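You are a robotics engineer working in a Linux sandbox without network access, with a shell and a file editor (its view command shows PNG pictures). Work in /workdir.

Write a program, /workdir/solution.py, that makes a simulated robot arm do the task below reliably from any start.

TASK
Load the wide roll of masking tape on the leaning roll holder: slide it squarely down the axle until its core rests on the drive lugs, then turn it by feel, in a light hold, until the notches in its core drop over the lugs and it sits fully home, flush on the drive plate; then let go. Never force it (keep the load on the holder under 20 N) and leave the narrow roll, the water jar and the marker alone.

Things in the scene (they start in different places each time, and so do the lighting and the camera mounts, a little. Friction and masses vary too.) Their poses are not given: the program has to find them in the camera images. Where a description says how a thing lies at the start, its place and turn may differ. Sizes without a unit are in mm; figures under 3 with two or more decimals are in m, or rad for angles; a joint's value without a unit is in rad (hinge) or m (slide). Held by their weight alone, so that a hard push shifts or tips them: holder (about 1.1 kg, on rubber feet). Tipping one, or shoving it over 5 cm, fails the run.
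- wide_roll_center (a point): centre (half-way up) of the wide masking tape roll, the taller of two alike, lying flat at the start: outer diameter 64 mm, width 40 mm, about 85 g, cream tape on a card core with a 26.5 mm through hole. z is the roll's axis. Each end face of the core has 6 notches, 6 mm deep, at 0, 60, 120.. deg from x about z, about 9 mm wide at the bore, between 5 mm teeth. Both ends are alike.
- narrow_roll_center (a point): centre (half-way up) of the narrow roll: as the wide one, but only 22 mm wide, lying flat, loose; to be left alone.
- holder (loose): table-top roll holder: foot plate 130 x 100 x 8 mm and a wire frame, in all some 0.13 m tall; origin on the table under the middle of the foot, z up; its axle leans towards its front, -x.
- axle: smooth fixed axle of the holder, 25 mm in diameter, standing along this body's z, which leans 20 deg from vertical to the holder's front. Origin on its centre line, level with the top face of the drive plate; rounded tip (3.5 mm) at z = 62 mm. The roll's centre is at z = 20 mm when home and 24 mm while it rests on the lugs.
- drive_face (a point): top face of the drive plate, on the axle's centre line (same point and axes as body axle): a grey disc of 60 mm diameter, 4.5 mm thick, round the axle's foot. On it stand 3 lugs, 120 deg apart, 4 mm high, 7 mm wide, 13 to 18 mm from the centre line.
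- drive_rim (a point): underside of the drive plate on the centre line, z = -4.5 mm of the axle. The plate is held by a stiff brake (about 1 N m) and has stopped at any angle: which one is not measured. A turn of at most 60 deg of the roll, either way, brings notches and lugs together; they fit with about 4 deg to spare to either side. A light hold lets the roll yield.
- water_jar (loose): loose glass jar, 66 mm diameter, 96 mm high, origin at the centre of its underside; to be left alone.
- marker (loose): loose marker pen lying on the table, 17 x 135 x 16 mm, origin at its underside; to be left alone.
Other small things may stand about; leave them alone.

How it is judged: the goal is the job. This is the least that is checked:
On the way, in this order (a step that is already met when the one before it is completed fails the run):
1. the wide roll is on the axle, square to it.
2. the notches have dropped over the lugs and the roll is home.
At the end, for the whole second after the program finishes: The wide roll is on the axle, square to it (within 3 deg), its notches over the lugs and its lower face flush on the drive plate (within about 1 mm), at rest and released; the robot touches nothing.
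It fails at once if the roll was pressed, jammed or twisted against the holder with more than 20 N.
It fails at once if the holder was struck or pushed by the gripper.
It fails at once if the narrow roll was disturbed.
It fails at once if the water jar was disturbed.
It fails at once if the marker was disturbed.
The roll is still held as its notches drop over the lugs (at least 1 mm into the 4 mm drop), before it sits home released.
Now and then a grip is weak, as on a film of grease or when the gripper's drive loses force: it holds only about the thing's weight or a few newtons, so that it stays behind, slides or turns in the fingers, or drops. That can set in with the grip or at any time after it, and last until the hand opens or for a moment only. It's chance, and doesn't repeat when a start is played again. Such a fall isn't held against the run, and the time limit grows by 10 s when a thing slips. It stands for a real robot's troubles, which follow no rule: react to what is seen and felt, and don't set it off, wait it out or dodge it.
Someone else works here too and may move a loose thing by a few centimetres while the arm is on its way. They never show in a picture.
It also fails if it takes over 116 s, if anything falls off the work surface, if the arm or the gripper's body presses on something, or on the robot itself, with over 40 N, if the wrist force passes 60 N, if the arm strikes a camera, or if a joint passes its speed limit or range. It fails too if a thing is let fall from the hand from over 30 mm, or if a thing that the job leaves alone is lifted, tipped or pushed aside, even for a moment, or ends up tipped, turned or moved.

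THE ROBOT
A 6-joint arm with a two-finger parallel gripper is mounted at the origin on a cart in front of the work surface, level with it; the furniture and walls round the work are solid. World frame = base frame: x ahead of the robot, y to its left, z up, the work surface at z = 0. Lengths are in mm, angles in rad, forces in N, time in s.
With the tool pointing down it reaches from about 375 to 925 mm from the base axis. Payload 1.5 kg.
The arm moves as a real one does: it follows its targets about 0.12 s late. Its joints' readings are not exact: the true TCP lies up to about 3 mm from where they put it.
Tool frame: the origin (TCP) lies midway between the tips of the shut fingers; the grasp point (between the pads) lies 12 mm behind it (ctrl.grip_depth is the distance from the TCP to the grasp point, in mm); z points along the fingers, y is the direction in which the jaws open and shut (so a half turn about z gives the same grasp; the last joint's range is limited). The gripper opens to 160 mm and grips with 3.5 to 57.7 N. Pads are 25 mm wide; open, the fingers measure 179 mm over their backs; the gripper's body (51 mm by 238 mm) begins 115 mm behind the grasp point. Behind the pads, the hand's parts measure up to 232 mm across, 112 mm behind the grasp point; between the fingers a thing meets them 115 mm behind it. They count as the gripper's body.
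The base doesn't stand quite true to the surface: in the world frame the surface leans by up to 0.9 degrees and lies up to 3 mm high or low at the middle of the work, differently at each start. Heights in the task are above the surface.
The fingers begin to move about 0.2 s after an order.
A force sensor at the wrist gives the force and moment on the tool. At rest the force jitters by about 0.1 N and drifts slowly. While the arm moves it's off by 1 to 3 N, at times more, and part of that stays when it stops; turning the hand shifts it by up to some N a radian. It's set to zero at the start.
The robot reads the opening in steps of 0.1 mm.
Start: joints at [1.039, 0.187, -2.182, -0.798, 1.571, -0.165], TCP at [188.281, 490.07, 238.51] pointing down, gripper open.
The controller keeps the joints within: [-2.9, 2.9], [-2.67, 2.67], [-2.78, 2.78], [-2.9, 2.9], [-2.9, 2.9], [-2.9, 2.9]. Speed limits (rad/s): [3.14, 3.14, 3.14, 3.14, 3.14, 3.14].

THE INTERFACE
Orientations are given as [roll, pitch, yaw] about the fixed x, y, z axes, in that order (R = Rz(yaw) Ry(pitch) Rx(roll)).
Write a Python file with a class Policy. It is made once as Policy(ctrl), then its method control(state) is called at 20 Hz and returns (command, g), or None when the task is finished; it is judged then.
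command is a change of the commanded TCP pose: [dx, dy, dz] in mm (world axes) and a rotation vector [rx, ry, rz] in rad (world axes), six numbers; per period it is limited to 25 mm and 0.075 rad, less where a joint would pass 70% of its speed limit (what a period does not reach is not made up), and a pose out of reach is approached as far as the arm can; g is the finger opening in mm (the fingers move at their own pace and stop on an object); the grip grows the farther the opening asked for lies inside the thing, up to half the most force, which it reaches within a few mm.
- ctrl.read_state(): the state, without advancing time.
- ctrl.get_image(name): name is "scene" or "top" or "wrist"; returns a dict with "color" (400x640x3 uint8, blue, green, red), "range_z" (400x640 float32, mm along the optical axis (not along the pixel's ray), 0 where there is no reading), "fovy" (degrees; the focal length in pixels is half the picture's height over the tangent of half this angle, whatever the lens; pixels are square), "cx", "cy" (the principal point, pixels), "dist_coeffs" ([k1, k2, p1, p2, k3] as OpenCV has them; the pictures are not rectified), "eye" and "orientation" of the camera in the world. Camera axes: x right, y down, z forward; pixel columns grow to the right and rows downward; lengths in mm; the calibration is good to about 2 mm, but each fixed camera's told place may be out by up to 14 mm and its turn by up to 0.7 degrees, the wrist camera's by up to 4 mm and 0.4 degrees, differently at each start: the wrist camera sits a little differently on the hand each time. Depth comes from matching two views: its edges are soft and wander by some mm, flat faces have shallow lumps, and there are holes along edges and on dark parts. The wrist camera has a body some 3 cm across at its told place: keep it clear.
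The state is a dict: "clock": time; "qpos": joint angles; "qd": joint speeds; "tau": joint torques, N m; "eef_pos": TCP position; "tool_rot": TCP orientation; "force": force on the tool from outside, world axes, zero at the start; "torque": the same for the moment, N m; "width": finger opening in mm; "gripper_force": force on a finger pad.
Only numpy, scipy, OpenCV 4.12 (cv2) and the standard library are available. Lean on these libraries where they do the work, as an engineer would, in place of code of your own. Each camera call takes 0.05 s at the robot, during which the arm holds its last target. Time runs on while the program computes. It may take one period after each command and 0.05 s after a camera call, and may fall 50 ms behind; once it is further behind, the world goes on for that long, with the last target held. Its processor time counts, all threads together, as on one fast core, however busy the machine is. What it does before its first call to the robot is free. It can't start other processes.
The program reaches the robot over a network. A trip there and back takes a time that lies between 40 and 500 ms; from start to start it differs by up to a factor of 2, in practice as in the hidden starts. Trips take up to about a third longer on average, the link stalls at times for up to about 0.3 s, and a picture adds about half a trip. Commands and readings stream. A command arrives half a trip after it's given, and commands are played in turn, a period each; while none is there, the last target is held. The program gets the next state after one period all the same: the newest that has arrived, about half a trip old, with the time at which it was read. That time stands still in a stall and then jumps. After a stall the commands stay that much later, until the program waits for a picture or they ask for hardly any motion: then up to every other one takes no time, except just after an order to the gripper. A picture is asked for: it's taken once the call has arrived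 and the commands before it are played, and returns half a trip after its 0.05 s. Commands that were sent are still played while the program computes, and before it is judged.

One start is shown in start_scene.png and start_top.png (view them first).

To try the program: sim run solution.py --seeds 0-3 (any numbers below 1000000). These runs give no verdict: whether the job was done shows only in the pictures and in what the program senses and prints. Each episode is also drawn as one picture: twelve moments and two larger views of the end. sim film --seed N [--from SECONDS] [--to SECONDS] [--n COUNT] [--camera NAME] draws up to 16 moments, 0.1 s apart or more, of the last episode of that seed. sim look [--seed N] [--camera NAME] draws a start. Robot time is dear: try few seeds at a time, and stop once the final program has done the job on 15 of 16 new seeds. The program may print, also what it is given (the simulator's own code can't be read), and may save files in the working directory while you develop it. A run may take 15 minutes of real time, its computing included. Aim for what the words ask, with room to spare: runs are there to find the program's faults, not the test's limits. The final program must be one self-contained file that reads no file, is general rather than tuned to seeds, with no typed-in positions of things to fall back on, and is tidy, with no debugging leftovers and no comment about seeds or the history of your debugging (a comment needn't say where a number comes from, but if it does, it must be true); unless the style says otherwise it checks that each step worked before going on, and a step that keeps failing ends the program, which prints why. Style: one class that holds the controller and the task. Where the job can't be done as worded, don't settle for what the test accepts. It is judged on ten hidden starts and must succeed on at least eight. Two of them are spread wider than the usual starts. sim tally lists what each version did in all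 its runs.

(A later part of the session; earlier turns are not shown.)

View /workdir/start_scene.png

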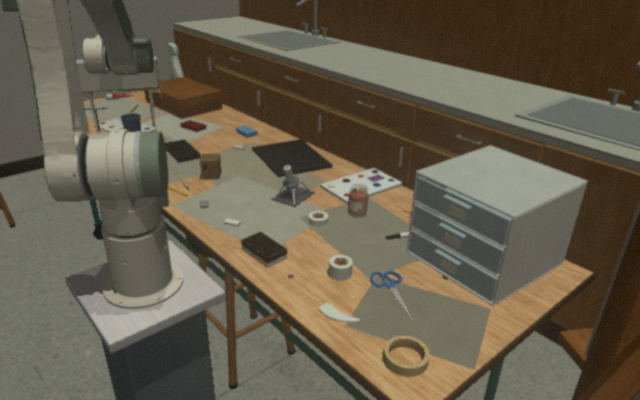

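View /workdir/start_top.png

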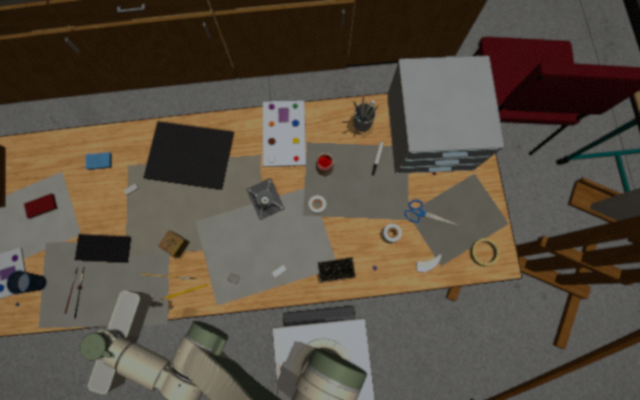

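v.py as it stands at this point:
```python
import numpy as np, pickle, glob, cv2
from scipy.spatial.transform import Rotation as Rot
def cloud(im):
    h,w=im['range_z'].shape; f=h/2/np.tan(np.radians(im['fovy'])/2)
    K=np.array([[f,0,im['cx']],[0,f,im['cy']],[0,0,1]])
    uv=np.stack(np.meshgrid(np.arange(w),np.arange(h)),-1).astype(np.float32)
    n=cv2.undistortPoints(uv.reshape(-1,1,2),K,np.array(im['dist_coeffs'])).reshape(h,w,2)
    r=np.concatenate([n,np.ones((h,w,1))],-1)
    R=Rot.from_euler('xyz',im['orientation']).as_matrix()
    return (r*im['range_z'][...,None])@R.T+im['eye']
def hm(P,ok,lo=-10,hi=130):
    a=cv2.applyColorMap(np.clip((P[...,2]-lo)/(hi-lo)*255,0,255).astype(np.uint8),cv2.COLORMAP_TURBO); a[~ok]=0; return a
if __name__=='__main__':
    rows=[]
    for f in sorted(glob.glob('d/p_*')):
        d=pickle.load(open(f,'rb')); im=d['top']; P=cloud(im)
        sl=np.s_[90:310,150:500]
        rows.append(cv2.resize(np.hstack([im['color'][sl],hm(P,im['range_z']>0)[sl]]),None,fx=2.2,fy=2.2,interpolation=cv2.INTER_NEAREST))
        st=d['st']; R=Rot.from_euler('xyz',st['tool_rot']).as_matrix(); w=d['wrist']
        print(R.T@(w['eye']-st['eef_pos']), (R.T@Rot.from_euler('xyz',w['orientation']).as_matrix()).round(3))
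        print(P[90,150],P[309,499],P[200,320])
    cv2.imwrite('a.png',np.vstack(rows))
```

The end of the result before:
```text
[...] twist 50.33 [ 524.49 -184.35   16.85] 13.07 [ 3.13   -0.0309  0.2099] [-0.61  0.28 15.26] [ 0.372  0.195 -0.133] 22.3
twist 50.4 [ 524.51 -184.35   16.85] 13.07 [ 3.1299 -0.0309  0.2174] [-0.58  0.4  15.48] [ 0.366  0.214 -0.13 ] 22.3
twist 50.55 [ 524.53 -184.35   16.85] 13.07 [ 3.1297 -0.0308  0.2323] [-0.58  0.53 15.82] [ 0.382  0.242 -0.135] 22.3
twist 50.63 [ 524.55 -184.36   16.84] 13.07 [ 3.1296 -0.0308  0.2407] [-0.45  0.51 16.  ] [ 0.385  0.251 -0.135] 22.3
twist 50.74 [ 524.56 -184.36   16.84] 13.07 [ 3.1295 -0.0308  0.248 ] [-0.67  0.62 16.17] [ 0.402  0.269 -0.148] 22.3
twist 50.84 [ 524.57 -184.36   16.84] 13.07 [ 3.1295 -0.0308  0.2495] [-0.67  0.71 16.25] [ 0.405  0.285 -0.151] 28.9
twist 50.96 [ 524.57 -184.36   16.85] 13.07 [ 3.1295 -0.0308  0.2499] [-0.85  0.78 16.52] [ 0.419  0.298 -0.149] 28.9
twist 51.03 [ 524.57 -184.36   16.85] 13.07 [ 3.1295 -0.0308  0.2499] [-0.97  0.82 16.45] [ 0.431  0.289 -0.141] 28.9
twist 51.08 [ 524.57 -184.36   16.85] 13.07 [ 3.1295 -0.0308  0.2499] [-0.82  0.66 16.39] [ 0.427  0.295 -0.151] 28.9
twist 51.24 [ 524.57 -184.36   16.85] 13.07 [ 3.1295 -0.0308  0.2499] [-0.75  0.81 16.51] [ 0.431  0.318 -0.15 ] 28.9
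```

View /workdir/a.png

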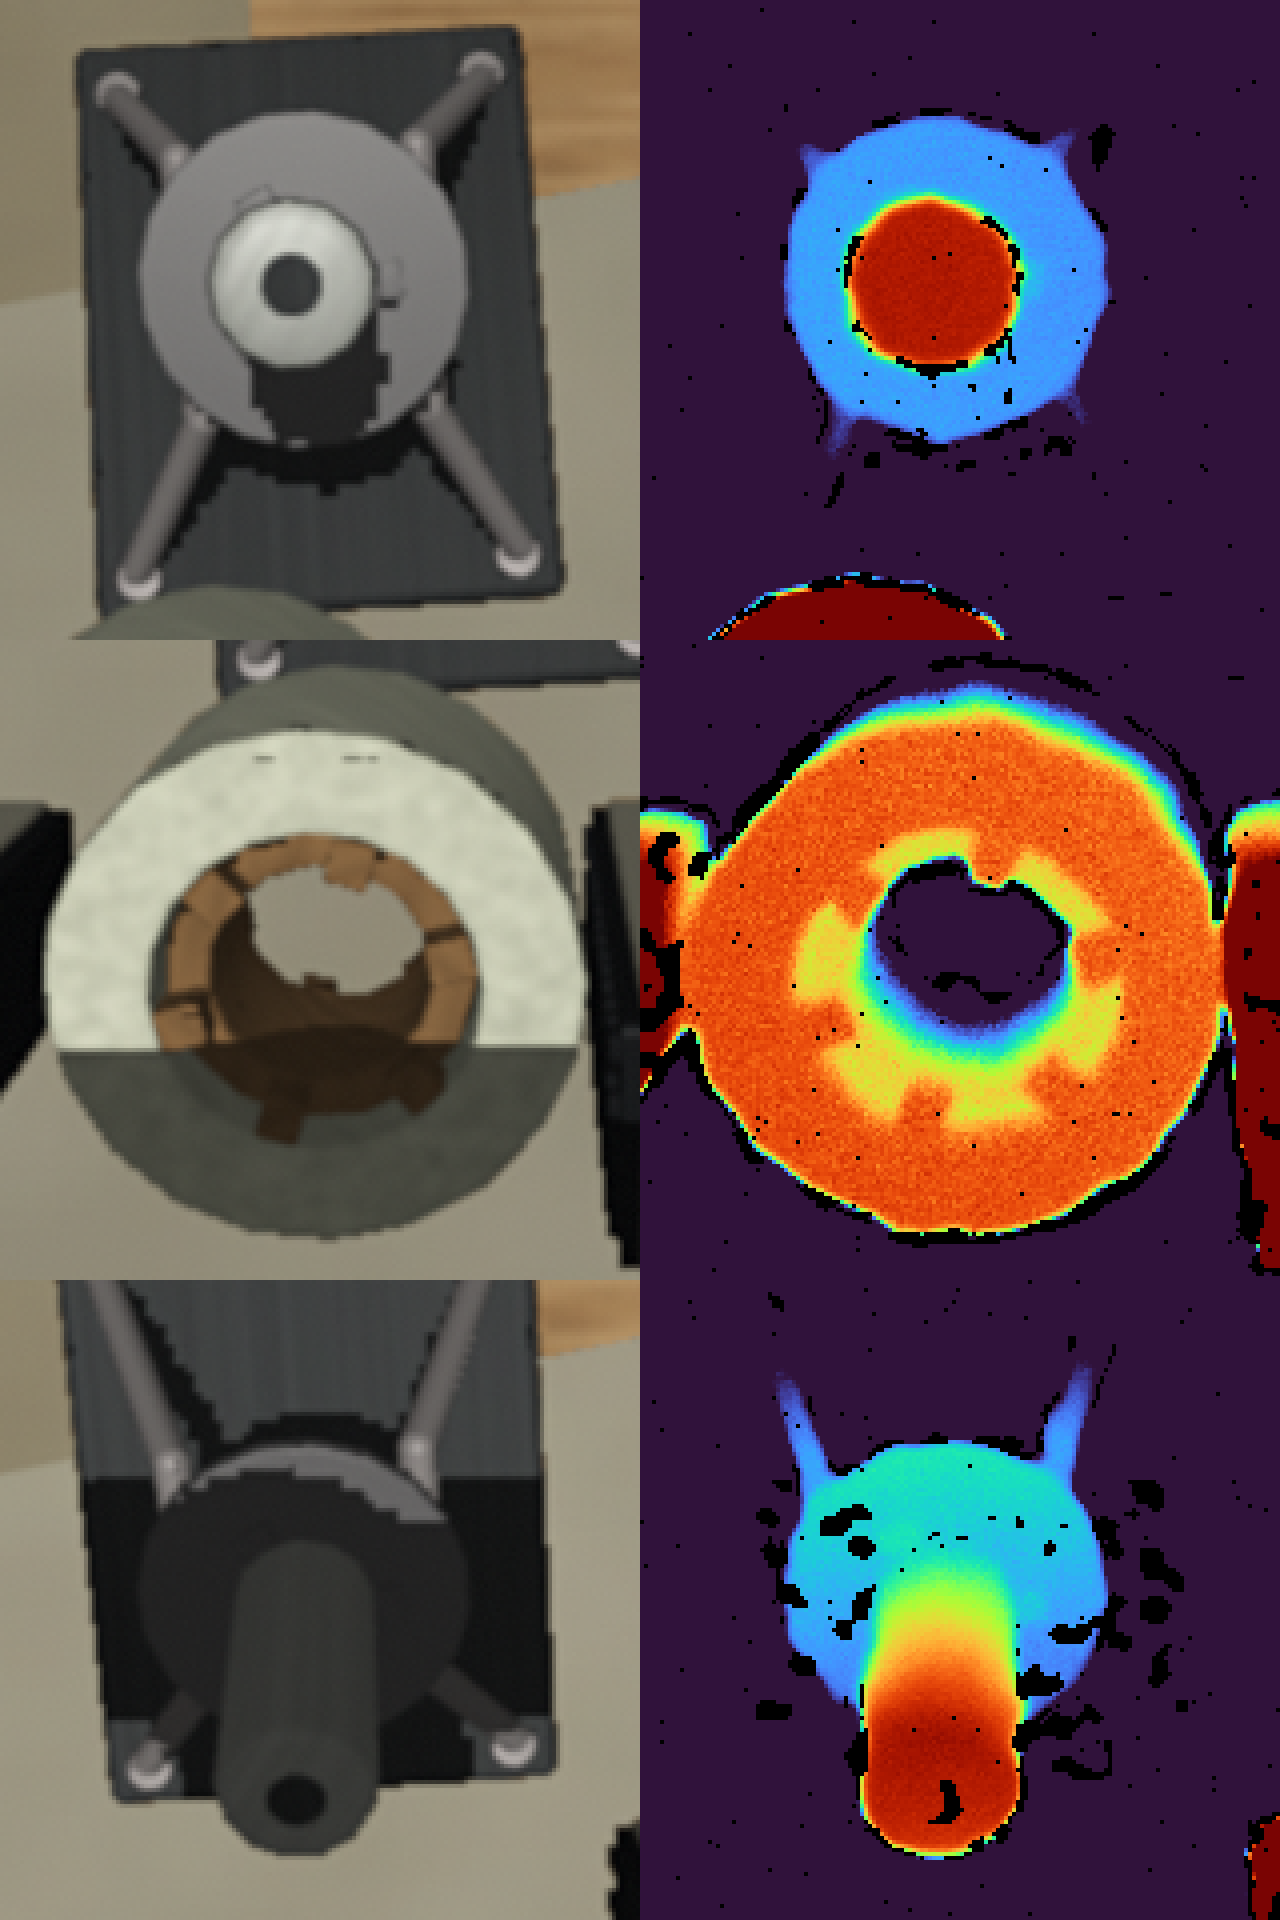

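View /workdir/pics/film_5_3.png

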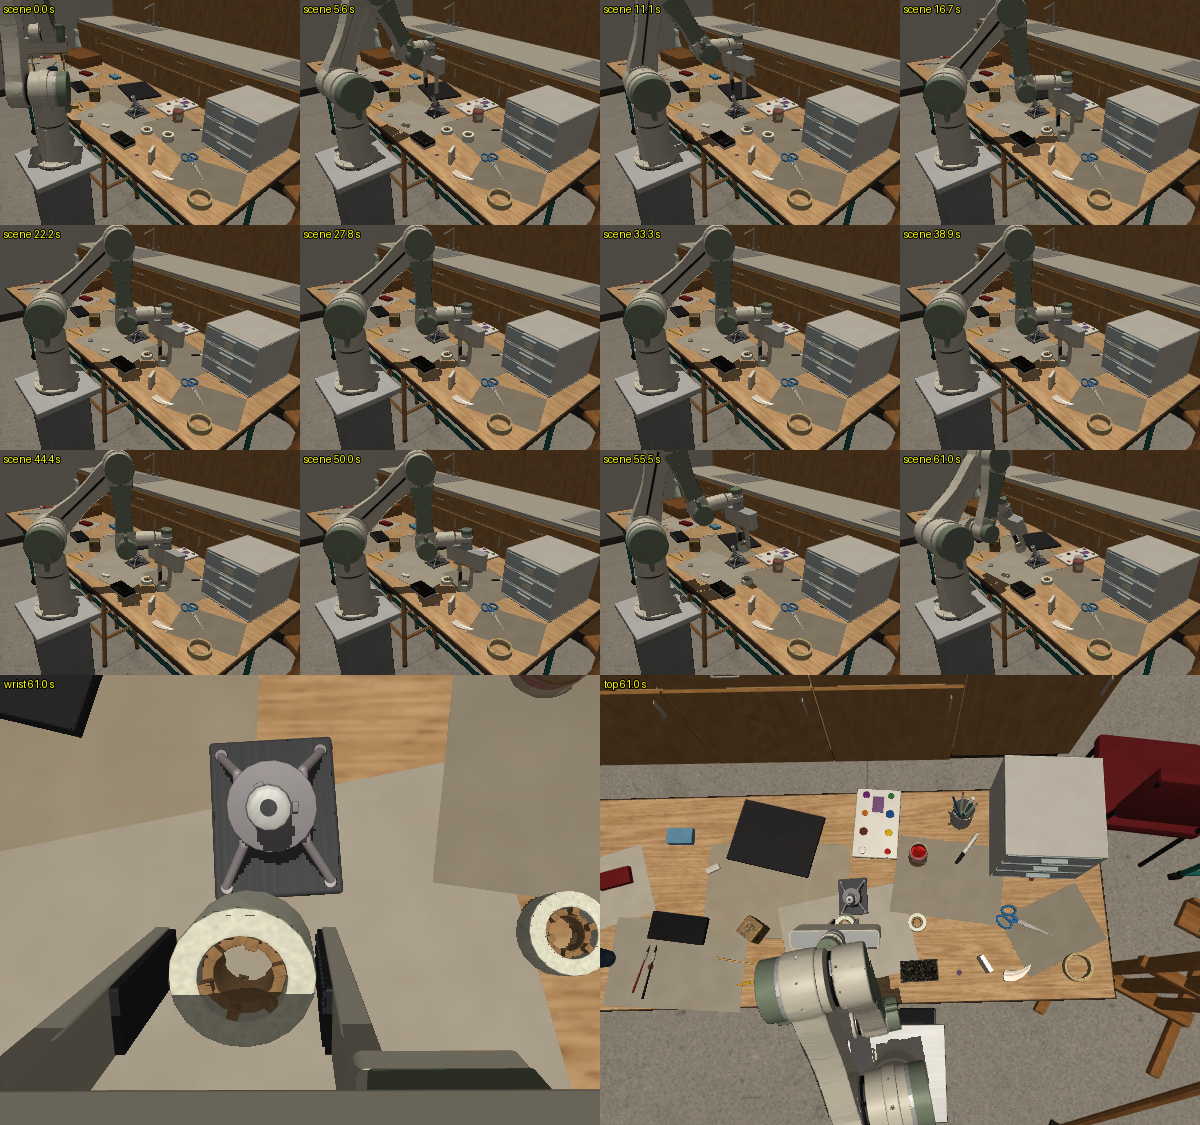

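```bash
cd /workdir; cat > kin.py <<'E'
from v import *
from scipy.optimize import least_squares
np.set_printoptions(suppress=True,linewidth=200,precision=3)
log,ims=pickle.load(open('d/q0.pkl','rb'))
for i in ims: print(i['n'],i['st']['qpos'],i['st']['eef_pos'])
q=np.array([l['qpos'] for l in log]); p=np.array([l['eef_pos'] for l in log]); z=Rot.from_euler('xyz',[l['tool_rot'] for l in log]).as_matrix()[:,:,2]
c,s=np.cos(q[:,0]),np.sin(q[:,0]); r=p[:,0]*c+p[:,1]*s; t=-p[:,0]*s+p[:,1]*c; zr=z[:,0]*c+z[:,1]*s; zt=-z[:,0]*s+z[:,1]*c
print('lat',np.linalg.lstsq(np.c_[zt,zt*0+1],t,rcond=None)[:2])
for s3 in (1,-1):
  for s4 in (1,-1):
    a=q[:,1]; b=a+s3*q[:,2]; d=b+s4*q[:,3]
    def f(x): return np.r_[x[0]*np.sin(a)+x[1]*np.sin(b)+x[2]*np.sin(d)+x[5]*np.cos(d)+x[3]*zr-r, x[4]+x[0]*np.cos(a)+x[1]*np.cos(b)+x[2]*np.cos(d)-x[5]*np.sin(d)+x[3]*z[:,2]-p[:,2], x[3]*zt+x[6]-t]
    o=least_squares(f,np.ones(7)*100); print(s3,s4,o.x,o.cost)
for im in ims:
    P=cloud(im); Q=P[(im['range_z']>0)&(abs(P[...,2])<12)][::7]; A=np.c_[Q[:,:2]-[540,0],np.ones(len(Q))]; c=np.array([0,0,np.median(Q[:,2])])
    for t in (8,4,2,1.5):
        k=abs(A@c-Q[:,2])<t; c=np.linalg.lstsq(A[k],Q[k,2],rcond=None)[0]
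    print(im['n'],np.degrees(c[:2]),c[2],np.std((A@c-Q[:,2])[k]))
im=ims[3]; R=Rot.from_euler('xyz',im['st']['tool_rot']).as_matrix(); Q=((cloud(im)-im['st']['eef_pos'])@R)[(im['range_z']>0)]
for z in range(-140,5,10):
    k=Q[(abs(Q[:,2]-z)<3)&(Q[:,1]>30)]
    if len(k)>5: print(z,len(k),np.percentile(k[:,0],[3,50,97]),np.percentile(k[:,1],[3,50,97]))
E
python3 kin.py
```

```text
h0 [ 0.122  0.258 -2.104 -0.809  1.565  0.122] [539.083 151.453 237.427]
h1 [ 0.122  0.439 -2.192 -1.079  1.565  0.122] [539.166 151.467 157.678]
h2 [ 0.169  0.664 -2.634 -2.092  1.507  0.158] [479.241 151.479 157.767]
r0 [-0.543  0.426 -2.16  -1.033  1.578 -0.543] [ 526.127 -214.482  167.443]
r1 [-0.499  0.652 -2.256 -1.356  1.577 -0.5  ] [ 519.72  -183.226   77.757]
r2 [-0.499  0.835 -2.244 -1.527  1.577 -0.5  ] [ 519.691 -183.204   17.08 ]
r3 [-0.499  0.835 -2.244 -1.527  1.577 -0.5  ] [ 519.67  -183.288   17.091]
r4 [-0.499  0.75  -2.254 -1.451  1.577 -0.5  ] [ 519.471 -183.083   44.977]
r5 [-0.499  0.303 -2.17  -0.92   1.577 -0.5  ] [ 519.539 -183.121  207.285]
h3 [ 0.169  0.568 -2.631 -1.992  1.507  0.158] [479.118 151.46  177.455]
h4 [ 0.173  0.773 -2.66  -2.226  1.506  0.162] [469.154 151.511 137.572]
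lat (array([275.17,  86.33]), array([0.]))
1 1 [  68.007 -387.534 -338.504 1019.062  714.045  -23.171   86.343] 1136304.792160397
1 -1 [1390.484   25.699 -456.651  376.942 -140.763 -415.179   86.332] 437797.0087406567
-1 1 [420.47 333.94 206.47 275.17 339.56   0.    86.33] 3.484250943599752e-23
-1 -1 [769.029 839.286  66.365 311.679 466.895 186.596  86.331] 235654.75254868894
h0 [0.656 0.525] -3.386481747949165 0.708505045849328
h1 [0.651 0.519] -3.089572345192159 0.6756007777555966
h2 [0.634 0.404] -2.203075835329998 0.6765862553242841
r0 [0.772 0.524] -1.4032212064738228 0.6804627252394851
r1 [0.789 0.536] -1.142041637484725 0.6387185048066877
r2 [0.799 0.526] -0.9314311568783904 0.6168370860093164
r3 [0.781 0.53 ] -0.9012985028857818 0.6150707266886603
r4 [0.785 0.537] -0.993091193034242 0.6298193153283366
r5 [0.762 0.528] -1.6615791056624138 0.7024842476054468
h3 [0.648 0.405] -2.328828789758802 0.6902344239570314
h4 [0.643 0.41 ] -2.1279281075972785 0.6685685178421789
-140 6470 [24.351 25.129 25.902] [31.374 53.805 75.232]
-130 2191 [20.11  21.534 22.528] [44.731 67.359 83.095]
-120 1496 [13.242 21.096 21.937] [52.221 64.418 84.488]
-110 520 [ 5.954 13.235 16.703] [51.333 53.329 91.138]
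-100 676 [-0.17  12.362 14.012] [51.99  52.917 61.099]
-90 610 [-5.602 10.782 14.042] [52.097 52.884 64.264]
-80 521 [-7.537  8.554 13.94 ] [52.015 52.727 66.853]
-70 747 [-8.671  5.729 14.038] [50.039 51.984 59.096]
-60 307 [-13.584  11.083  13.895] [49.32  51.428 62.455]
-50 236 [-22.696  10.847  13.41 ] [49.556 52.384 62.886]
-40 229 [-18.833  11.572  13.908] [49.602 51.264 62.855]
-30 191 [-31.375  10.5    13.706] [49.428 51.337 65.819]
-20 171 [-33.563  11.361  13.96 ] [49.736 52.155 88.017]
-10 103 [-19.345  12.213  14.271] [50.007 51.711 68.375]
0 37 [-13.65    4.769  12.423] [50.729 52.019 78.14 ]
```

```bash
cd /workdir; cat > solution.py <<'E'
"""Load the wide roll of masking tape on the leaning roll holder.

The top camera finds things roughly and the wrist camera exactly. The held roll
and the axle are measured in one picture, so that calibration errors cancel.
The roll is then slid down the axle and turned onto the lugs by feel.

Units are mm, rad, N and s. Methods that take robot time are generators that
yield once per control period.
"""
from types import SimpleNamespace

import cv2
import numpy as np
from scipy import ndimage
from scipy.optimize import least_squares
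from scipy.spatial.transform import Rotation

PERIOD = 0.05
UP = np.array([0.0, 0.0, 1.0])
ATTEMPTS = 4

# Roll and holder. Heights along the axle count from the drive face.
ROLL_RADIUS, ROLL_WIDTH, CORE_RADIUS = 32.0, 40.0, 19.5
AXLE_RADIUS, AXLE_LENGTH, TIP_ROUNDING = 12.5, 62.0, 3.5
AXLE_LEAN = np.radians(20)
PLATE_RADIUS, LUG_HEIGHT = 30.0, 4.0

# Hand.
BODY_HALF_THICKNESS = 25.5
OPEN_WIDTH, FIRM_WIDTH = 84.0, 60.0
GRASP_DEPTH = 26.0               # fingertips below the roll's upper face
TRAVEL_HEIGHT = 185.0
LOADING_SPIN = np.radians(105)   # camera to the side, where the arm folds less

# Work by feel.
LIGHT_GRIP = 5.0
PRELOAD = 3.0
FORCE_LIMIT = 11.0
TORQUE_LIMIT = 0.09              # N m about the axle
CREEP_SPEED, SLIDE_SPEED = 2.0, 9.0
TURN_SPEED = np.radians(6)

# Height map of the work surface.
CELL = 4.0
MAP_ORIGIN = np.array([100.0, -900.0])
MAP_SHAPE = (225, 450)


class Policy:
    """Controller and task."""

    def __init__(self, ctrl):
        self.ctrl = ctrl
        self.state = ctrl.read_state()
        self.pos, self.rot = self._tool_pose()   # commanded TCP pose
        self.opening = OPEN_WIDTH
        self.rng = np.random.default_rng(0)
        self.rays = {}
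        self.camera_error = np.zeros(3)   # of the wrist camera, in tool axes
        self.overview = None              # latest top view
        self.axle = None                  # drive face centre and axis, in the world
        self.held = None                  # roll's lower face centre and axis, in tool axes
        self.roll_place = None            # where the roll was last seen on the table
        self.force_zero = np.zeros(3)
        self.torque_zero = np.zeros(3)
        self.grip_width = 2 * ROLL_RADIUS
        self.grip_time = 0.0
        self.steps = self._task()

    def control(self, state):
        self.state = state
        self.sent_pos, self.sent_rot = self.pos, self.rot
        try:
            next(self.steps)
        except StopIteration:
            return None
        except RuntimeError as reason:
            self._say(f"giving up: {reason}")
            return None
        turn = (self.rot * self.sent_rot.inv()).as_rotvec()
        return np.r_[self.pos - self.sent_pos, turn], self.opening

    def _say(self, text):
        print(f"[{self.state['clock']:5.1f} s] {text}")

    # ------------------------------------------------------------------ task

    def _task(self):
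        self.overview = self._picture("top")
        yield from self._visit_holder()
        for _ in range(ATTEMPTS):
            if (yield from self._pick_roll()) and (yield from self._thread_roll()):
                break
        else:
            raise RuntimeError("could not bring the roll onto the axle")
        for _ in range(ATTEMPTS):
            if (yield from self._seat_roll()) and (yield from self._release_roll()):
                self._say("done: the roll is home and released")
                return
            yield from self._regrip_on_axle()
        yield from self._release_roll()
        raise RuntimeError("the roll does not go home over the lugs")

    def _visit_holder(self):
        """Look closely at the likely places until one of them is the holder."""
        for tip in self._holder_candidates(self.overview)[:3]:
            rot = self._hand_rotation(tip, UP, LOADING_SPIN)
            yield from self._travel(np.r_[tip[:2], TRAVEL_HEIGHT + 30], rot)
            view = yield from self._look()
            self._calibrate_camera(view)
            self.axle = self._find_axle(view)
            if self.axle:
                return
        raise RuntimeError("the holder is nowhere to be seen")

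    def _pick_roll(self):
        """Grasp the roll from above and check that it comes up with the hand."""
        top, axis, rot = yield from self._hover_over_roll()
        self._tare()
        grasp = top - GRASP_DEPTH * axis
        if not (yield from self._move(grasp, rot, speed=60, stop=self._bumped)):
            self._say("the fingers met something on the way down")
            yield from self._move(top + 30 * axis, rot)
            return False
        yield from self._set_fingers(FIRM_WIDTH)
        self.grip_width = self.state["width"]
        if abs(self.grip_width - 2 * ROLL_RADIUS) < 2.5 and self.state["gripper_force"] > 15:
            yield from self._move(grasp + 15 * axis, rot, speed=60)
            self.held = self._find_held_roll((yield from self._look()))
            if self.held and self.state["gripper_force"] > 15:
                lifted = (self._roll_face() - top) @ axis + ROLL_WIDTH
                if lifted > 13 and -self.held.axis[2] > np.cos(0.08):
                    self._say("roll picked up")
                    return True
            yield from self._move(grasp + axis, rot, speed=20, stop=self._bumped)
        self._say("the grip does not hold")
        yield from self._set_fingers(OPEN_WIDTH)
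        yield from self._move(top + 30 * axis, rot)
        return False

    def _hover_over_roll(self):
        """Bring the open hand just above the roll, following it if it is moved."""
        view, roll = yield from self._search_roll()
        for _ in range(ATTEMPTS):
            top, axis = roll
            rot = self._clearest_grasp(view, top, axis)
            if (rot * self.rot.inv()).magnitude() > 0.1 or self._distance(top, self.pos) > 15:
                yield from self._travel(top + 90 * axis, rot, height=top[2] + 90)
            yield from self._move(top + 15 * axis, rot)
            view = yield from self._look()
            roll = self._find_lying_roll(view)
            if not roll:
                view, roll = yield from self._search_roll()
            elif self._distance(roll[0], top) < 6:
                self.roll_place = roll[0]
                return roll[0], axis, rot
        raise RuntimeError("the roll does not stay in one place")

    def _search_roll(self):
        """Return a wrist view of the roll and its pose in that view."""
        for attempt in range(3):
            if attempt:
                yield from self._renew_overview()
            if attempt or self.roll_place is None:
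                self.roll_place = self._roll_candidate(self.overview)
            if self.roll_place is None:
                continue
            rot = self._clearest_grasp(self.overview, self.roll_place, UP)
            yield from self._travel(np.r_[self.roll_place[:2], TRAVEL_HEIGHT - 25], rot)
            view = yield from self._look()
            roll = self._find_lying_roll(view)
            if roll:
                return view, roll
        raise RuntimeError("the wide roll is not to be seen lying flat within reach")

    def _renew_overview(self):
        """Swing the arm out of the top camera's way and take a new picture."""
        aside = np.array([200.0, 480.0, TRAVEL_HEIGHT + 50])
        yield from self._travel(aside, self._hand_rotation(aside, UP, LOADING_SPIN / 2))
        self.overview = self._picture("top")

    def _thread_roll(self):
        """Carry the roll to the holder and start it on the axle."""
        for _ in range(ATTEMPTS):
            if not (yield from self._aim_at_axle()):
                break
            yield from self._move(*self._pose_on_axle(AXLE_LENGTH + 25), speed=120, stop=self._dropped)
            if self._dropped():
                break
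            yield from self._move(*self._pose_on_axle(AXLE_LENGTH + 2), speed=60)
            yield from self._wait(0.7)
            self._tare()
            entered = yield from self._lower_roll(AXLE_LENGTH - 8, 1.5 * CREEP_SPEED)
            if self._dropped():
                break
            if entered:
                self._say("roll started on the axle")
                self._order_grip(self.grip_width + 0.4)
                return True
            self._say("the roll catches on the axle's tip")
            yield from self._move(self.pos + 30 * self.axle.axis, self.rot, speed=60)
        else:
            yield from self._put_back()
            return False
        return (yield from self._recover_roll())

    def _aim_at_axle(self):
        """Measure axle and held roll together, with the hand square to the axle."""
        for attempt in range(ATTEMPTS):
            pos, rot = self._pose_on_axle(AXLE_LENGTH + 35)
            pos = pos - rot.apply([70.0, 0.0, 0.0])
            if attempt:
                yield from self._move(pos, rot, speed=120, stop=self._dropped)
            else:
                yield from self._travel(pos, rot, stop=self._dropped)
            if self._dropped():
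                return False
            view = yield from self._look()
            self.held = self._find_held_roll(view)
            if not self.held or -self.held.axis[2] < np.cos(0.4):
                return False
            expected, axle = self.axle, self._find_axle(view)
            if axle:
                self.axle = axle
                skew = (self._pose_on_axle(0)[1] * rot.inv()).magnitude()
                if self._distance(axle.face, expected.face) < 12 and skew < 0.08:
                    return True
        yield from self._put_back()
        raise RuntimeError("the axle cannot be measured")

    def _recover_roll(self):
        """Deal with a roll that has slipped. True if it has come to sit on the axle."""
        self._say("the roll has slipped")
        if not self._dropped():
            yield from self._put_back()
            return False
        yield from self._set_fingers(OPEN_WIDTH)
        if self._seen_height((yield from self._look())) is not None:
            yield from self._regrip_on_axle()
            return True
        self.roll_place = np.r_[self.pos[:2], self.roll_place[2]]
        return False

    def _put_back(self):
        """Set the held roll down where it was picked up."""
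        rot = self._clearest_grasp(self.overview, self.roll_place, UP)
        yield from self._travel(self.roll_place + 15 * UP, rot)
        yield from self._wait(0.5)
        self._tare()
        yield from self._move(self.roll_place - GRASP_DEPTH * UP, rot, speed=10, stop=self._bumped)
        yield from self._set_fingers(OPEN_WIDTH)

    def _seat_roll(self):
        """Slide the roll down to the lugs and turn it home. True if it is seen to be home."""
        yield from self._lower_roll(LUG_HEIGHT + 3, SLIDE_SPEED)
        if self._roll_height() < LUG_HEIGHT + 12 and self._load()[0] < 1.5:
            yield from self._wait(0.5)
        yield from self._lower_roll(-4, CREEP_SPEED)
        height = self._seen_height((yield from self._look(touching=True)))
        if height is None or height > LUG_HEIGHT + 2.5 or not self._gripping():
            self._say("the roll did not come down to the lugs in the hand")
            return False
        if height > LUG_HEIGHT / 2:
            self._say(f"roll rests on the lugs, {height:.1f} mm above the plate")
            yield from self._turn_home()
            height = self._seen_height((yield from self._look(touching=True)))
        return height is not None and height < 1.5

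    def _turn_home(self):
        """Turn the roll under a light preload, and follow it down when it gives way."""
        level = self._roll_height()
        sense = np.sign(self.state["qpos"][5])   # towards the middle of the last joint's range
        turned, settled = 0.0, 0
        for _ in range(int(22 / PERIOD)):
            push, side, torque = self._load()
            sunk = level - self._roll_height()
            bearing = push > 0.6 * PRELOAD
            settled = settled + 1 if sunk > 0.7 * LUG_HEIGHT and bearing else 0
            if (settled > 5 or sunk > LUG_HEIGHT + 2 or turned > np.radians(75)
                    or not self._gripping() or np.hypot(push, np.linalg.norm(side)) > FORCE_LIMIT):
                break
            if -sense * torque > TORQUE_LIMIT:
                turn = -TURN_SPEED / 3
            else:
                turn = TURN_SPEED if bearing and sunk < 1.0 else 0.0
            turned += turn * PERIOD
            speed = np.clip(0.25 * (PRELOAD - push), -CREEP_SPEED, CREEP_SPEED)
            if sunk > 1.0 and not bearing:
                speed = 0.7 * CREEP_SPEED
            yield from self._comply(speed, sense * turn)
        self._say(f"turned {np.degrees(turned):.0f} deg, the hand sank {sunk:.1f} mm")

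    def _release_roll(self):
        """Let go and draw back. True if the roll is then seen flush on the plate."""
        for _ in range(20):
            if self._load()[0] < PRELOAD / 2:
                break
            yield from self._comply(-0.25 * self._load()[0])
        yield from self._set_fingers(OPEN_WIDTH)
        yield from self._move(self.pos + 60 * self.axle.axis, self.rot, speed=100)
        height = self._seen_height((yield from self._look()))
        return height is not None and height < 1.5

    def _regrip_on_axle(self):
        """Take a fresh, light hold of the roll on the axle and raise it off the lugs."""
        self._say("taking a new hold of the roll on the axle")
        yield from self._set_fingers(OPEN_WIDTH)
        height = self._seen_height((yield from self._look()))
        if height is None:
            raise RuntimeError("the roll is no longer seen on the axle")
        self.held = SimpleNamespace(face=(ROLL_WIDTH - GRASP_DEPTH) * UP, axis=-UP)
        yield from self._move(*self._pose_on_axle(max(self._roll_height(), height)), speed=40)
        yield from self._move(*self._pose_on_axle(height), speed=60)
        yield from self._set_fingers(self.grip_width + 6)
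        self._tare()
        self._order_grip(self.grip_width + 0.4)
        for _ in range(20):
            yield from self._comply(0.0)
        while self._roll_height(commanded=True) < LUG_HEIGHT + 2:
            yield from self._comply(-2 * CREEP_SPEED)

    # ----------------------------------------------------------- work by feel

    def _lower_roll(self, height, speed):
        """Slide the roll down the axle to a height. False if it is stopped or lost before."""
        blocked = 0
        while self._roll_height(commanded=True) > height:
            push, side, _ = self._load()
            blocked = blocked + 1 if push > 0.7 * PRELOAD else 0
            if blocked > 16 or not self._gripping():
                return False
            if blocked:
                yield from self._comply(max(0.25 * (PRELOAD - push), -SLIDE_SPEED))
            else:
                yield from self._comply(speed * np.clip(1.5 - np.linalg.norm(side) / 4, 0.1, 1))
        return True

    def _comply(self, speed, turn=0.0):
        """One period of moving down and about the axle while yielding to side loads."""
        side = self._load()[1]
        give = 0.3 * side * max(0.0, 1 - 0.5 / (np.linalg.norm(side) + 1e-9))
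        spin = Rotation.from_rotvec(turn * PERIOD * self.axle.axis)
        pivot = self._roll_face(commanded=True)
        self.pos = pivot + spin.apply(self.pos - pivot) + (give - speed * self.axle.axis) * PERIOD
        self.rot = spin * self.rot
        excess = self.state["gripper_force"] - LIGHT_GRIP
        if self.opening > FIRM_WIDTH and abs(excess) > 0.8 and self.state["clock"] > self.grip_time + 0.9:
            self._order_grip(max(self.opening + min(excess / 22, 0.3), self.grip_width - 0.2))
        yield

    def _order_grip(self, opening):
        self.opening, self.grip_time = opening, self.state["clock"]

    def _tare(self):
        self.force_zero, self.torque_zero = self.state["force"], self.state["torque"]

    def _load(self):
        """Force along the axle, force vector across it and moment about it."""
        force = self.state["force"] - self.force_zero
        push = force @ self.axle.axis
        return push, force - push * self.axle.axis, (self.state["torque"] - self.torque_zero) @ self.axle.axis

    def _bumped(self):
        return np.linalg.norm(self.state["force"] - self.force_zero) > 6

    def _dropped(self):
        return self.state["width"] < FIRM_WIDTH + 1

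    def _gripping(self):
        return self.state["gripper_force"] > 0.1

    # ------------------------------------------------------- poses and motion

    def _tool_pose(self):
        return np.array(self.state["eef_pos"]), Rotation.from_euler("xyz", self.state["tool_rot"])

    def _roll_face(self, commanded=False):
        """Centre of the held roll's lower face, in the world."""
        pos, rot = (self.pos, self.rot) if commanded else self._tool_pose()
        return pos + rot.apply(self.held.face)

    def _roll_height(self, commanded=False):
        return (self._roll_face(commanded) - self.axle.face) @ self.axle.axis

    def _pose_on_axle(self, height):
        """TCP pose that holds the roll square on the axle's line, at a height above the plate."""
        square = Rotation.align_vectors([-UP], [self.held.axis])[0]
        rot = self._hand_rotation(self.axle.face, self.axle.axis, LOADING_SPIN) * square
        return self.axle.face + height * self.axle.axis - rot.apply(self.held.face), rot

    @staticmethod
    def _hand_rotation(place, axis, spin):
        """Fingers pointing against the axis, tool x turned by spin from straight outwards."""
        down = Rotation.from_euler("xyz", [np.pi, 0, np.arctan2(place[1], place[0]) + spin])
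        return Rotation.align_vectors([axis], [UP])[0] * down

    @staticmethod
    def _distance(a, b):
        """Horizontal distance."""
        return np.linalg.norm(a[..., :2] - b[:2], axis=-1)

    def _clearest_grasp(self, view, top, axis):
        """Hand rotation that keeps fingers and body farthest from the roll's neighbours."""
        near = view.points[(view.heights > 9) & (self._distance(view.points, top) > ROLL_RADIUS + 6)]
        tall = self.overview.points[(self.overview.heights > 55) & (self.overview.heights < 400)]
        points = np.vstack([near[::1 + len(near) // 8000], tall])
        points = points[self._distance(points, top) < 200] - (top - GRASP_DEPTH * axis)
        # Half sizes in x and y, and the distance behind the TCP at which each part begins.
        parts = np.array([[14, OPEN_WIDTH / 2 + 13, 0], [24, 95, 100], [28, 120, 120], [90, 45, 175]])

        def merit(spin):
            local = self._hand_rotation(top, axis, spin).inv().apply(points)[:, None]
            gaps = np.dstack([abs(local[..., :2]) - parts[:, :2], local[..., 2] + parts[:, 2]])
            clearance = np.sort(np.linalg.norm(np.maximum(gaps, 0), axis=2).min(axis=1))
            return np.append(clearance[3:4], 30).min() - 2 * abs(spin - LOADING_SPIN)

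        return self._hand_rotation(top, axis, max(np.radians(np.arange(-55, 126, 10)), key=merit))

    def _wait(self, seconds):
        for _ in range(round(seconds / PERIOD)):
            yield

    def _set_fingers(self, opening):
        """Order an opening and wait until the fingers stand still."""
        self._order_grip(opening)
        width, since = self.state["width"], self.grip_time + 0.6
        while self.state["clock"] < min(since + 0.2, self.grip_time + 3):
            yield
            if abs(self.state["width"] - width) > 0.25:
                width, since = self.state["width"], self.state["clock"]

    def _move(self, pos, rot, speed=200.0, stop=None, via=()):
        """Move smoothly through the via points to a pose. False if stop() cuts it short."""
        path = np.array([self.pos, *via, pos])
        along = np.r_[0, np.cumsum(np.linalg.norm(np.diff(path, axis=0), axis=1) + 1e-9)]
        start, turn = self.rot, (rot * self.rot.inv()).as_rotvec()
        count = int(max(along[-1] / speed, np.linalg.norm(turn) / 0.9) / PERIOD) + 6
        shares = (1 - np.cos(np.linspace(0, np.pi, count + 1)[1:])) / 2
        track = np.column_stack([np.interp(shares * along[-1], along, c) for c in path.T])
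        if len(via):
            track = ndimage.gaussian_filter1d(track, 1.5, axis=0, mode="nearest")
            track[-1] = pos
        for point, share in zip(track, shares):
            if stop and stop():
                return False
            if len(via):   # the hand turns only between the first and the last via point
                share = np.interp(share * along[-1], along[[1, -2]], [0, 1])
            self.pos = point
            self._turn_towards(Rotation.from_rotvec(share * turn) * start)
            yield
            while len(via) and not self._turn_towards(Rotation.from_rotvec(share * turn) * start, True):
                yield
        return True

    def _travel(self, pos, rot, height=TRAVEL_HEIGHT - 25, stop=None):
        pass

    # ------------------------------------------------------------- perception

    def _look(self, touching=False):
        """Let the arm settle and take a wrist picture."""
        yield from self._wait(0.1 if touching else 0.35)
        view = self._picture("wrist")
        if not touching:   # a free arm at rest is at its target, whatever was clipped on the way
            self.pos, self.rot = self.sent_pos, self.sent_rot = self._tool_pose()
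        return view

    def _picture(self, name):
        """Take a picture and turn it into world points, with their heights above the table."""
        image = self.ctrl.get_image(name)
        self.state = self.ctrl.read_state()
        rows, cols = image["range_z"].shape
        focal = rows / 2 / np.tan(np.radians(image["fovy"]) / 2)
        view = SimpleNamespace(
            color=image["color"], lens=np.array(image["dist_coeffs"]), eye=np.array(image["eye"]),
            matrix=np.array([[focal, 0, image["cx"]], [0, focal, image["cy"]], [0, 0, 1]]),
            axes=Rotation.from_euler("xyz", image["orientation"]).as_matrix())
        if name not in self.rays:
            pixels = np.dstack(np.meshgrid(np.arange(cols), np.arange(rows))).astype(np.float32)
            flat = cv2.undistortPoints(pixels.reshape(-1, 1, 2), view.matrix, view.lens)[:, 0]
            self.rays[name] = np.c_[flat, np.ones(len(flat))]
        pos, rot = self._tool_pose()
        depth = image["range_z"]
        valid = depth > 0
        if name == "wrist":
            view.eye -= rot.apply(self.camera_error)
            filled = np.where(valid, depth, cv2.medianBlur(depth, 3))
            valid &= cv2.morphologyEx(filled, cv2.MORPH_GRADIENT, np.ones((3, 3))) < 12
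        points = (self.rays[name] * depth.reshape(-1, 1))[valid.ravel()] @ view.axes.T + view.eye
        if name == "wrist":
            view.in_tool = (points - pos) @ rot.as_matrix()
            x, y, z = view.in_tool.T
            fingers = (abs(x) < 22) & (z < 10) & (abs(abs(y) - self.state["width"] / 2 - 6) < 14)
            points = points[~fingers & ~((abs(x) < 35) & (z < -85))]
        reach = np.hypot(points[:, 0], points[:, 1])
        view.points = points[(reach > 280) & (reach < 1000) & (points[:, 2] > -45)]
        low = view.points[view.points[:, 2] < (45 if name == "top" else 15)]
        if len(low) < 500:
            raise RuntimeError(f"the {name} camera does not see the table")
        origin, view.normal = self._fit_plane(low, 5.0 if name == "top" else 1.5)
        view.heights = (view.points - origin) @ view.normal
        return view

    def _calibrate_camera(self, view):
        """Correct the wrist camera's place from where it sees the gripper's body and pads."""
        x, y, z = view.in_tool.T
        half = self.state["width"] / 2
        body = x[(z < -134) & (abs(x - BODY_HALF_THICKNESS) < 8)]
        inside = (abs(x) < 8) & (z > -40) & (z < -10)
        pads = [y[inside & (abs(y - side) < 8)] for side in (-half, half)]
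        if len(body) > 200:
            self.camera_error[0] += np.median(body) - BODY_HALF_THICKNESS
        if min(map(len, pads)) > 30:
            self.camera_error[1] += np.mean([np.median(pad) for pad in pads])

    def _fit_plane(self, points, tolerance):
        """A point on, and the upward normal of, the plane that most points lie in."""
        points = points[::1 + len(points) // 4000]
        a, b, c = points[self.rng.integers(len(points), size=(3, 100))]
        normals = np.cross(b - a, c - a) + 1e-9 * UP
        normals /= np.linalg.norm(normals, axis=1, keepdims=True)
        close = abs(points @ normals.T - (a * normals).sum(axis=1)) < tolerance
        inliers = close[:, close.sum(axis=0).argmax()]
        for _ in range(3):
            origin = points[inliers].mean(axis=0)
            normal = np.linalg.svd(points[inliers] - origin, full_matrices=False)[2][-1]
            inliers = abs((points - origin) @ normal) < tolerance
        return origin, normal * np.copysign(1, normal[2])

    @staticmethod
    def _across(axis):
        """Two unit vectors square to an axis and to each other, as rows."""
        return Rotation.align_vectors([axis], [UP])[0].as_matrix().T[:2]

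    @staticmethod
    def _cylindrical(points, origin, axis):
        """Distances of points from a line, and their heights along it."""
        height = (points - origin) @ axis
        return np.linalg.norm(points - origin - np.outer(height, axis), axis=1), height

    @staticmethod
    def _ring_mean(grid, inner, outer, cell=CELL):
        """Mean of a grid over a ring about each cell."""
        steps = np.arange(-int(outer / cell), int(outer / cell) + 1) * cell
        radius = np.hypot(*np.meshgrid(steps, steps))
        ring = ((radius >= inner) & (radius <= outer)).astype(np.float32)
        return cv2.filter2D(grid.astype(np.float32), -1, ring / ring.sum(), borderType=cv2.BORDER_CONSTANT)

    @staticmethod
    def _height_map(view):
        """Greatest height in each cell of the work surface, with small gaps filled."""
        cells = np.rint((view.points[:, :2] - MAP_ORIGIN) / CELL).astype(int)
        inside = ((cells >= 0) & (cells < MAP_SHAPE)).all(axis=1)
        grid = np.full(MAP_SHAPE, -np.inf)
        np.maximum.at(grid, tuple(cells[inside].T), view.heights[inside])
        gap, nearest = ndimage.distance_transform_edt(np.isinf(grid), return_indices=True)
        return np.where(gap < 1.5, grid[tuple(nearest)], 0.0)

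    def _roll_candidate(self, view):
        """Rough centre of the upper face of the best ring as big and as tall as the wide roll."""
        grid = self._height_map(view)
        score = (self._ring_mean(abs(grid - ROLL_WIDTH + 1) < 10, 17, 28)
                 * self._ring_mean(grid < 28, 38, 46) * (0.5 + 0.5 * self._ring_mean(grid < 31, 0, 7)))
        if score.max() < 0.35:
            return None
        place = MAP_ORIGIN + CELL * np.array(np.unravel_index(score.argmax(), MAP_SHAPE))
        nearest = self._distance(view.points, place).argmin()
        return np.r_[place, view.points[nearest, 2] - view.heights[nearest] + ROLL_WIDTH]

    def _holder_candidates(self, view):
        """Rough places of slim, free-standing peaks as tall as the axle's tip, best first."""
        grid = self._height_map(view)
        labels, count = ndimage.label(grid > 100, np.ones((3, 3)))
        free = self._ring_mean(grid < 45, 56, 76)
        found = []
        for label in range(1, count + 1):
            cells = np.argwhere(labels == label)
            area, height = len(cells) * CELL ** 2, grid[tuple(cells.T)].max()
            if 120 < area < 1600 and 108 < height < 150:
                centre = cells.mean(axis=0)
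                score = free[tuple(np.rint(centre).astype(int))] - abs(height - 129) / 50
                found.append((score, MAP_ORIGIN + CELL * centre))
        return [place for _, place in sorted(found, key=lambda item: -item[0])]

    def _find_lying_roll(self, view):
        """Centre of the upper face, and axis, of the wide roll on the table, or None."""
        place = self._roll_candidate(view)
        if place is None:
            return None
        return self._fit_roll(view, view.points[(self._distance(view.points, place) < 42) & (view.heights > 28)])

    def _find_held_roll(self, view):
        """Pose of the roll between the fingers, or None."""
        pos, rot = self._tool_pose()
        x, y, z = view.in_tool.T
        between = view.in_tool[(abs(x) < 50) & (abs(y) < ROLL_RADIUS - 2) & (z > -55) & (z < 15)]
        roll = self._fit_roll(view, between @ rot.as_matrix().T + pos)
        if not roll:
            return None
        top, axis = roll
        return SimpleNamespace(face=rot.inv().apply(top - ROLL_WIDTH * axis - pos), axis=rot.inv().apply(axis))

    def _fit_roll(self, view, points):
        """Centre and normal of the roll's end face among the points, or None."""
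        if len(points) < 300:
            return None
        origin, axis = self._fit_plane(points, 1.0)
        across = self._across(axis)
        flat = (points[abs((points - origin) @ axis) < 2] - origin) @ across.T
        covered = np.histogram2d(*flat.T, bins=101, range=[[-50.5, 50.5]] * 2)[0] > 0
        score = (self._ring_mean(covered, CORE_RADIUS, ROLL_RADIUS, 1)
                 - self._ring_mean(covered, ROLL_RADIUS, ROLL_RADIUS + 8, 1))
        if score.max() < 0.45:
            return None
        centre = origin + (np.array(np.unravel_index(score.argmax(), score.shape)) - 50) @ across
        return self._snap_to_outline(view, centre, axis, (ROLL_RADIUS, CORE_RADIUS)), axis

    def _find_axle(self, view):
        """Drive face centre and axis of the holder in a wrist view, or None."""
        for place in self._holder_candidates(view):
            near = self._distance(view.points, place)
            tip = view.points[(near < 25) & (view.heights > 115) & (view.heights < 140)]
            points = view.points[(near < 60) & (view.heights > 55) & (view.heights < 135)]
            if len(tip) > 50:
                axle = self._fit_axle(view, points[::1 + len(points) // 1500], np.median(tip, axis=0))
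                if axle:
                    return axle
        return None

    def _fit_axle(self, view, points, tip):
        """Fit axle and plate to depth points, then centre both on their outlines in colour."""
        level = self._across(view.normal)

        def leaning(heading):
            return np.cos(AXLE_LEAN) * view.normal + np.sin(AXLE_LEAN) * ([np.cos(heading), np.sin(heading)] @ level)

        def misfit(guess):
            radius, height = self._cylindrical(points, guess[:3], leaning(guess[3]))
            out, up = radius - AXLE_RADIUS + TIP_ROUNDING, height + TIP_ROUNDING
            axle = (np.hypot(np.maximum(out, 0), np.maximum(up, 0))
                    + np.minimum(np.maximum(out, up), 0) - TIP_ROUNDING)
            plate = np.hypot(np.maximum(radius - PLATE_RADIUS, 0), height + AXLE_LENGTH)
            return np.minimum(abs(axle), plate)

        start = min((np.r_[tip, heading] for heading in np.radians(np.arange(0, 360, 15))),
                    key=lambda guess: misfit(guess).mean())
        fit = least_squares(misfit, start, loss="cauchy", x_scale=[1, 1, 1, 0.05], max_nfev=40)
        if np.mean(fit.fun < 2) < 0.65:
            return None
        tip, axis = fit.x[:3], leaning(fit.x[3])
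        neck = self._snap_to_outline(view, tip - TIP_ROUNDING * axis, axis, (AXLE_RADIUS,))
        face = self._snap_to_outline(view, tip - AXLE_LENGTH * axis, axis, (PLATE_RADIUS,))
        x, y = level @ ((neck - face) / (AXLE_LENGTH - TIP_ROUNDING) + axis)
        axis = leaning(np.arctan2(y, x))
        return SimpleNamespace(face=neck - (AXLE_LENGTH - TIP_ROUNDING) * axis, axis=axis)

    def _snap_to_outline(self, view, centre, axis, radii):
        """Shift concentric circles a little within their plane, onto edges in the colour picture."""
        def project(points):
            local = (points - view.eye) @ view.axes
            return cv2.projectPoints(local, np.zeros(3), np.zeros(3), view.matrix, view.lens)[0][:, 0]

        across = self._across(axis)
        angles = np.linspace(0, 2 * np.pi, 90, endpoint=False)
        spokes = np.c_[np.cos(angles), np.sin(angles)] @ across
        shifts = np.mgrid[-2.4:2.41:0.15, -2.4:2.41:0.15].reshape(2, -1).T @ across
        offsets = project(centre + shifts) - project(centre[None])
        shade = np.log(view.color.astype(np.float32) + 8)
        score = np.zeros(len(shifts))
        for radius in radii:
            inner, outer = (
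                cv2.remap(shade, (project(centre + r * spokes) + offsets[:, None]).astype(np.float32),
                          None, cv2.INTER_LINEAR) for r in (radius - 0.6, radius + 0.6))
            score += np.sqrt(np.linalg.norm(inner - outer, axis=2) + 0.02).mean(axis=1)
        return centre + shifts[score.argmax()]

    def _seen_height(self, view):
        """Gap between roll and drive plate, from how far the axle stands out of the roll, or None."""
        radius, height = self._cylindrical(view.points, self.axle.face, self.axle.axis)
        tip = height[(radius < 8) & (abs(height - AXLE_LENGTH) < 6)]
        face = height[(abs(radius - 25) < 4) & (height > ROLL_WIDTH - 6) & (height < ROLL_WIDTH + AXLE_LENGTH)]
        if len(face) < 400:
            return None
        tip_error = np.median(tip) - AXLE_LENGTH if len(tip) > 30 else 0.0
        return np.median(face) - ROLL_WIDTH - tip_error
E
python3 - <<'E'
import re
s=open('/workdir/solution.py').read()
a=s.index('    def _move('); b=s.index('    # ------------------------------------------------------------- perception')
s=s[:a]+'''    def _move(self, pos, rot, speed=200.0, stop=None):
        """Move smoothly to a pose, round the base if it is far. False if stop() cuts it short."""
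        origin, start, turn = self.pos, self.rot, (rot * self.rot.inv()).as_rotvec()
        far = self._distance(pos, origin) > 150
        count = int(max(np.linalg.norm(pos - origin) / speed, np.linalg.norm(turn) / 0.9) / PERIOD) + 6
        for share in (1 - np.cos(np.linspace(0, np.pi, count + 1)[1:])) / 2:
            if stop and stop():
                return False
            self.pos = origin + share * (pos - origin)
            if far:
                reach = (1 - share) * np.hypot(*origin[:2]) + share * np.hypot(*pos[:2])
                self.pos[:2] *= reach / np.hypot(*self.pos[:2])
            self.rot = Rotation.from_rotvec(share * turn) * start
            yield
        return True

    def _travel(self, pos, rot, height=TRAVEL_HEIGHT, stop=None):
        """Rise to a safe height, cross over and come down to a pose."""
        if self.pos[2] < height - 10:
            yield from self._move(np.r_[self.pos[:2], height], self.rot, stop=stop)
        if pos[2] < height - 30:
            yield from self._move(np.r_[pos[:2], height], rot, speed=250, stop=stop)
        yield from self._move(pos, rot, speed=250, stop=stop)

'''+s[b:]
open('/workdir/solution.py','w').write(s)
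E
cat > off.py <<'E'
import pickle,glob,time,sys,numpy as np, solution as S
np.set_printoptions(suppress=True,linewidth=200,precision=2)
class C:
    def read_state(s): return s.st
    def get_image(s,n): return s.im
c=C()
if __name__=='__main__':
  for f in sorted(glob.glob('d/p_*')):
    d=pickle.load(open(f,'rb')); c.st=d['st']; c.im=d['top']; p=S.Policy(c); t=time.time(); v=p._picture('top')
    print(p._holder_candidates(v),p._roll_candidate(v),time.time()-t)
  log,ims=pickle.load(open('d/q0.pkl','rb'))
  o=p._snap_to_outline
  def sn(v,ce,ax,r):
    x=o(v,ce,ax,r); print('   snap',r,x-ce,[o(v,ce,ax,(q,))-ce for q in r] if len(r)>1 else np.degrees(ax)); return x
  p._snap_to_outline=sn
  for i,im in enumerate(ims):
    c.st=im['st']; c.im=im; t=time.time(); v=p._picture('wrist')
    if i<4: p._calibrate_camera(v); print(p.camera_error); v=p._picture('wrist')
    a=p._find_axle(v); r=p._find_lying_roll(v); h=p._find_held_roll(v)
    print(im['n'],a and (a.face,np.degrees(a.axis)),r and (r[0],np.degrees(r[1])),h and (h.face,np.degrees(h.axis)),np.degrees(v.normal),round(time.time()-t,2))
E
python3 off.py
```

```text
[array([554.75, 127.88]), array([ 881.94, -270.3 ]), array([319.5 , 622.25]), array([ 684., -692.])] [ 524.   -220.     44.75] 0.09937882423400879
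[array([510.05, 192.37]), array([ 893.11, -259.33]), array([312., 660.]), array([180., 588.]), array([212., 372.])] [ 492.   -188.     48.17] 0.07826399803161621
[array([308., 642.]), array([590.29, 226.86]), array([ 676.5, -687.5]), array([ 883.71, -263.14])] [ 636.   -112.     52.38] 0.07742094993591309
[array([488.32, 303.37]), array([176., 708.]), array([ 874.1 , -246.86]), array([108., 780.]), array([116., 584.])] [ 436.   -184.     34.05] 0.06740260124206543
[-0.4  -0.48  0.  ]
   snap (12.5,) [-0.28  0.3  -0.1 ] [-20.2   -1.31  53.6 ]
   snap (30.0,) [0.98 0.6  0.38] [-20.2   -1.31  53.6 ]
h0 (array([567.34, 145.14,  64.2 ]), array([-20.19,  -1.42,  53.6 ])) None None [-0.66 -0.51 57.29] 0.17
[-0.39 -0.37  0.  ]
   snap (12.5,) [-0.14  0.3  -0.04] [-20.17  -1.69  53.6 ]
   snap (30.0,) [0.7  0.3  0.27] [-20.17  -1.69  53.6 ]
h1 (array([567.34, 144.9 ,  64.6 ]), array([-20.17,  -1.66,  53.6 ])) None None [-0.65 -0.52 57.29] 0.11
[-0.38 -0.42  0.  ]
   snap (12.5,) [-1.4   0.01 -0.53] [-20.16  -1.63  53.61]
   snap (30.0,) [-2.25  0.31 -0.84] [-20.16  -1.63  53.61]
h2 (array([567.81, 144.95,  65.78]), array([-20.15,  -1.8 ,  53.61])) None None [-0.64 -0.4  57.29] 0.11
[-0.39 -0.43  0.  ]
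   snap (32.0, 19.5) [-0.45  0.9   0.  ] [array([-0.3 ,  0.45,  0.  ]), array([-0.75,  1.05,  0.  ])]
r0 None (array([ 514.34, -183.92,   36.22]), array([-0.58, -0.45, 57.29])) None [-0.76 -0.53 57.29] 0.12
   snap (32.0, 19.5) [-0.9   0.6  -0.01] [array([-0.3 ,  0.45, -0.  ]), array([-1.05,  0.6 , -0.01])]
r1 None (array([ 514.45, -184.28,   36.61]), array([-0.71, -0.4 , 57.29])) None [-0.77 -0.54 57.29] 0.09
   snap (32.0, 19.5) [-0.45  0.3  -0.  ] [array([ 0.15, -0.  ,  0.  ]), array([-0.6,  0.3, -0. ])]
   snap (32.0, 19.5) [-0.6   0.75 -0.  ] [array([-0. ,  0.6,  0. ]), array([-0.75,  0.75, -0.  ])]
r2 None (array([ 514.52, -184.54,   36.81]), array([-0.75, -0.59, 57.29])) (array([-5.04,  1.02, 20.16]), array([  0.31,   0.63, -57.29])) [-0.81 -0.53 57.29] 0.12
   snap (32.0, 19.5) [-0.75  0.   -0.01] [array([-0.15, -0.3 , -0.  ]), array([-1.05,  0.15, -0.01])]
   snap (32.0, 19.5) [-0.6   0.   -0.01] [array([ 0. , -0.3, -0. ]), array([-0.9 ,  0.15, -0.01])]
r3 None (array([ 514.6 , -183.33,   36.84]), array([-0.74, -0.43, 57.29])) (array([-4.96, -0.4 , 20.18]), array([  0.37,   0.74, -57.29])) [-0.78 -0.54 57.29] 0.12
   snap (32.0, 19.5) [-0.9   0.3  -0.01] [array([-0.15,  0.3 ,  0.  ]), array([-1.05,  0.45, -0.01])]
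r4 None None (array([-4.92, -0.44, 20.14]), array([  0.31,   0.77, -57.29])) [-0.77 -0.53 57.29] 0.09
   snap (32.0, 19.5) [-0.75  0.75  0.  ] [array([-0.3,  0.6,  0. ]), array([-0.9,  0.9,  0. ])]
r5 None None (array([-5.14, -0.45, 19.92]), array([  0.49,   0.76, -57.29])) [-0.76 -0.53 57.29] 0.08
   snap (12.5,) [-1.82 -0.74 -0.71] [-20.16  -1.71  53.61]
   snap (30.0,) [-1.54 -1.64 -0.63] [-20.16  -1.71  53.61]
   snap (32.0, 19.5) [-0.84 -0.15 -0.32] [array([ 0.  , -0.15, -0.  ]), array([-0.84,  0.  , -0.32])]
h3 (array([566.73, 145.4 ,  65.34]), array([-20.18,  -1.26,  53.61])) None (array([-5.28, -0.4 , 19.83]), array([  0.6 ,   0.92, -57.29])) [-0.65 -0.4  57.29] 0.11
   snap (12.5,) [-0.71  1.8  -0.2 ] [-20.13  -1.92  53.61]
   snap (30.0,) [-1.13  1.51 -0.37] [-20.13  -1.92  53.61]
   snap (32.0, 19.5) [-1.12  0.   -0.42] [array([-0.42, -0.15, -0.16]), array([-1.12,  0.  , -0.42])]
h4 (array([567.41, 145.27,  65.84]), array([-20.14,  -1.79,  53.61])) None (array([-5.23, -0.63, 19.7 ]), array([  0.54,   0.92, -57.29])) [-0.63 -0.4  57.29] 0.11
```

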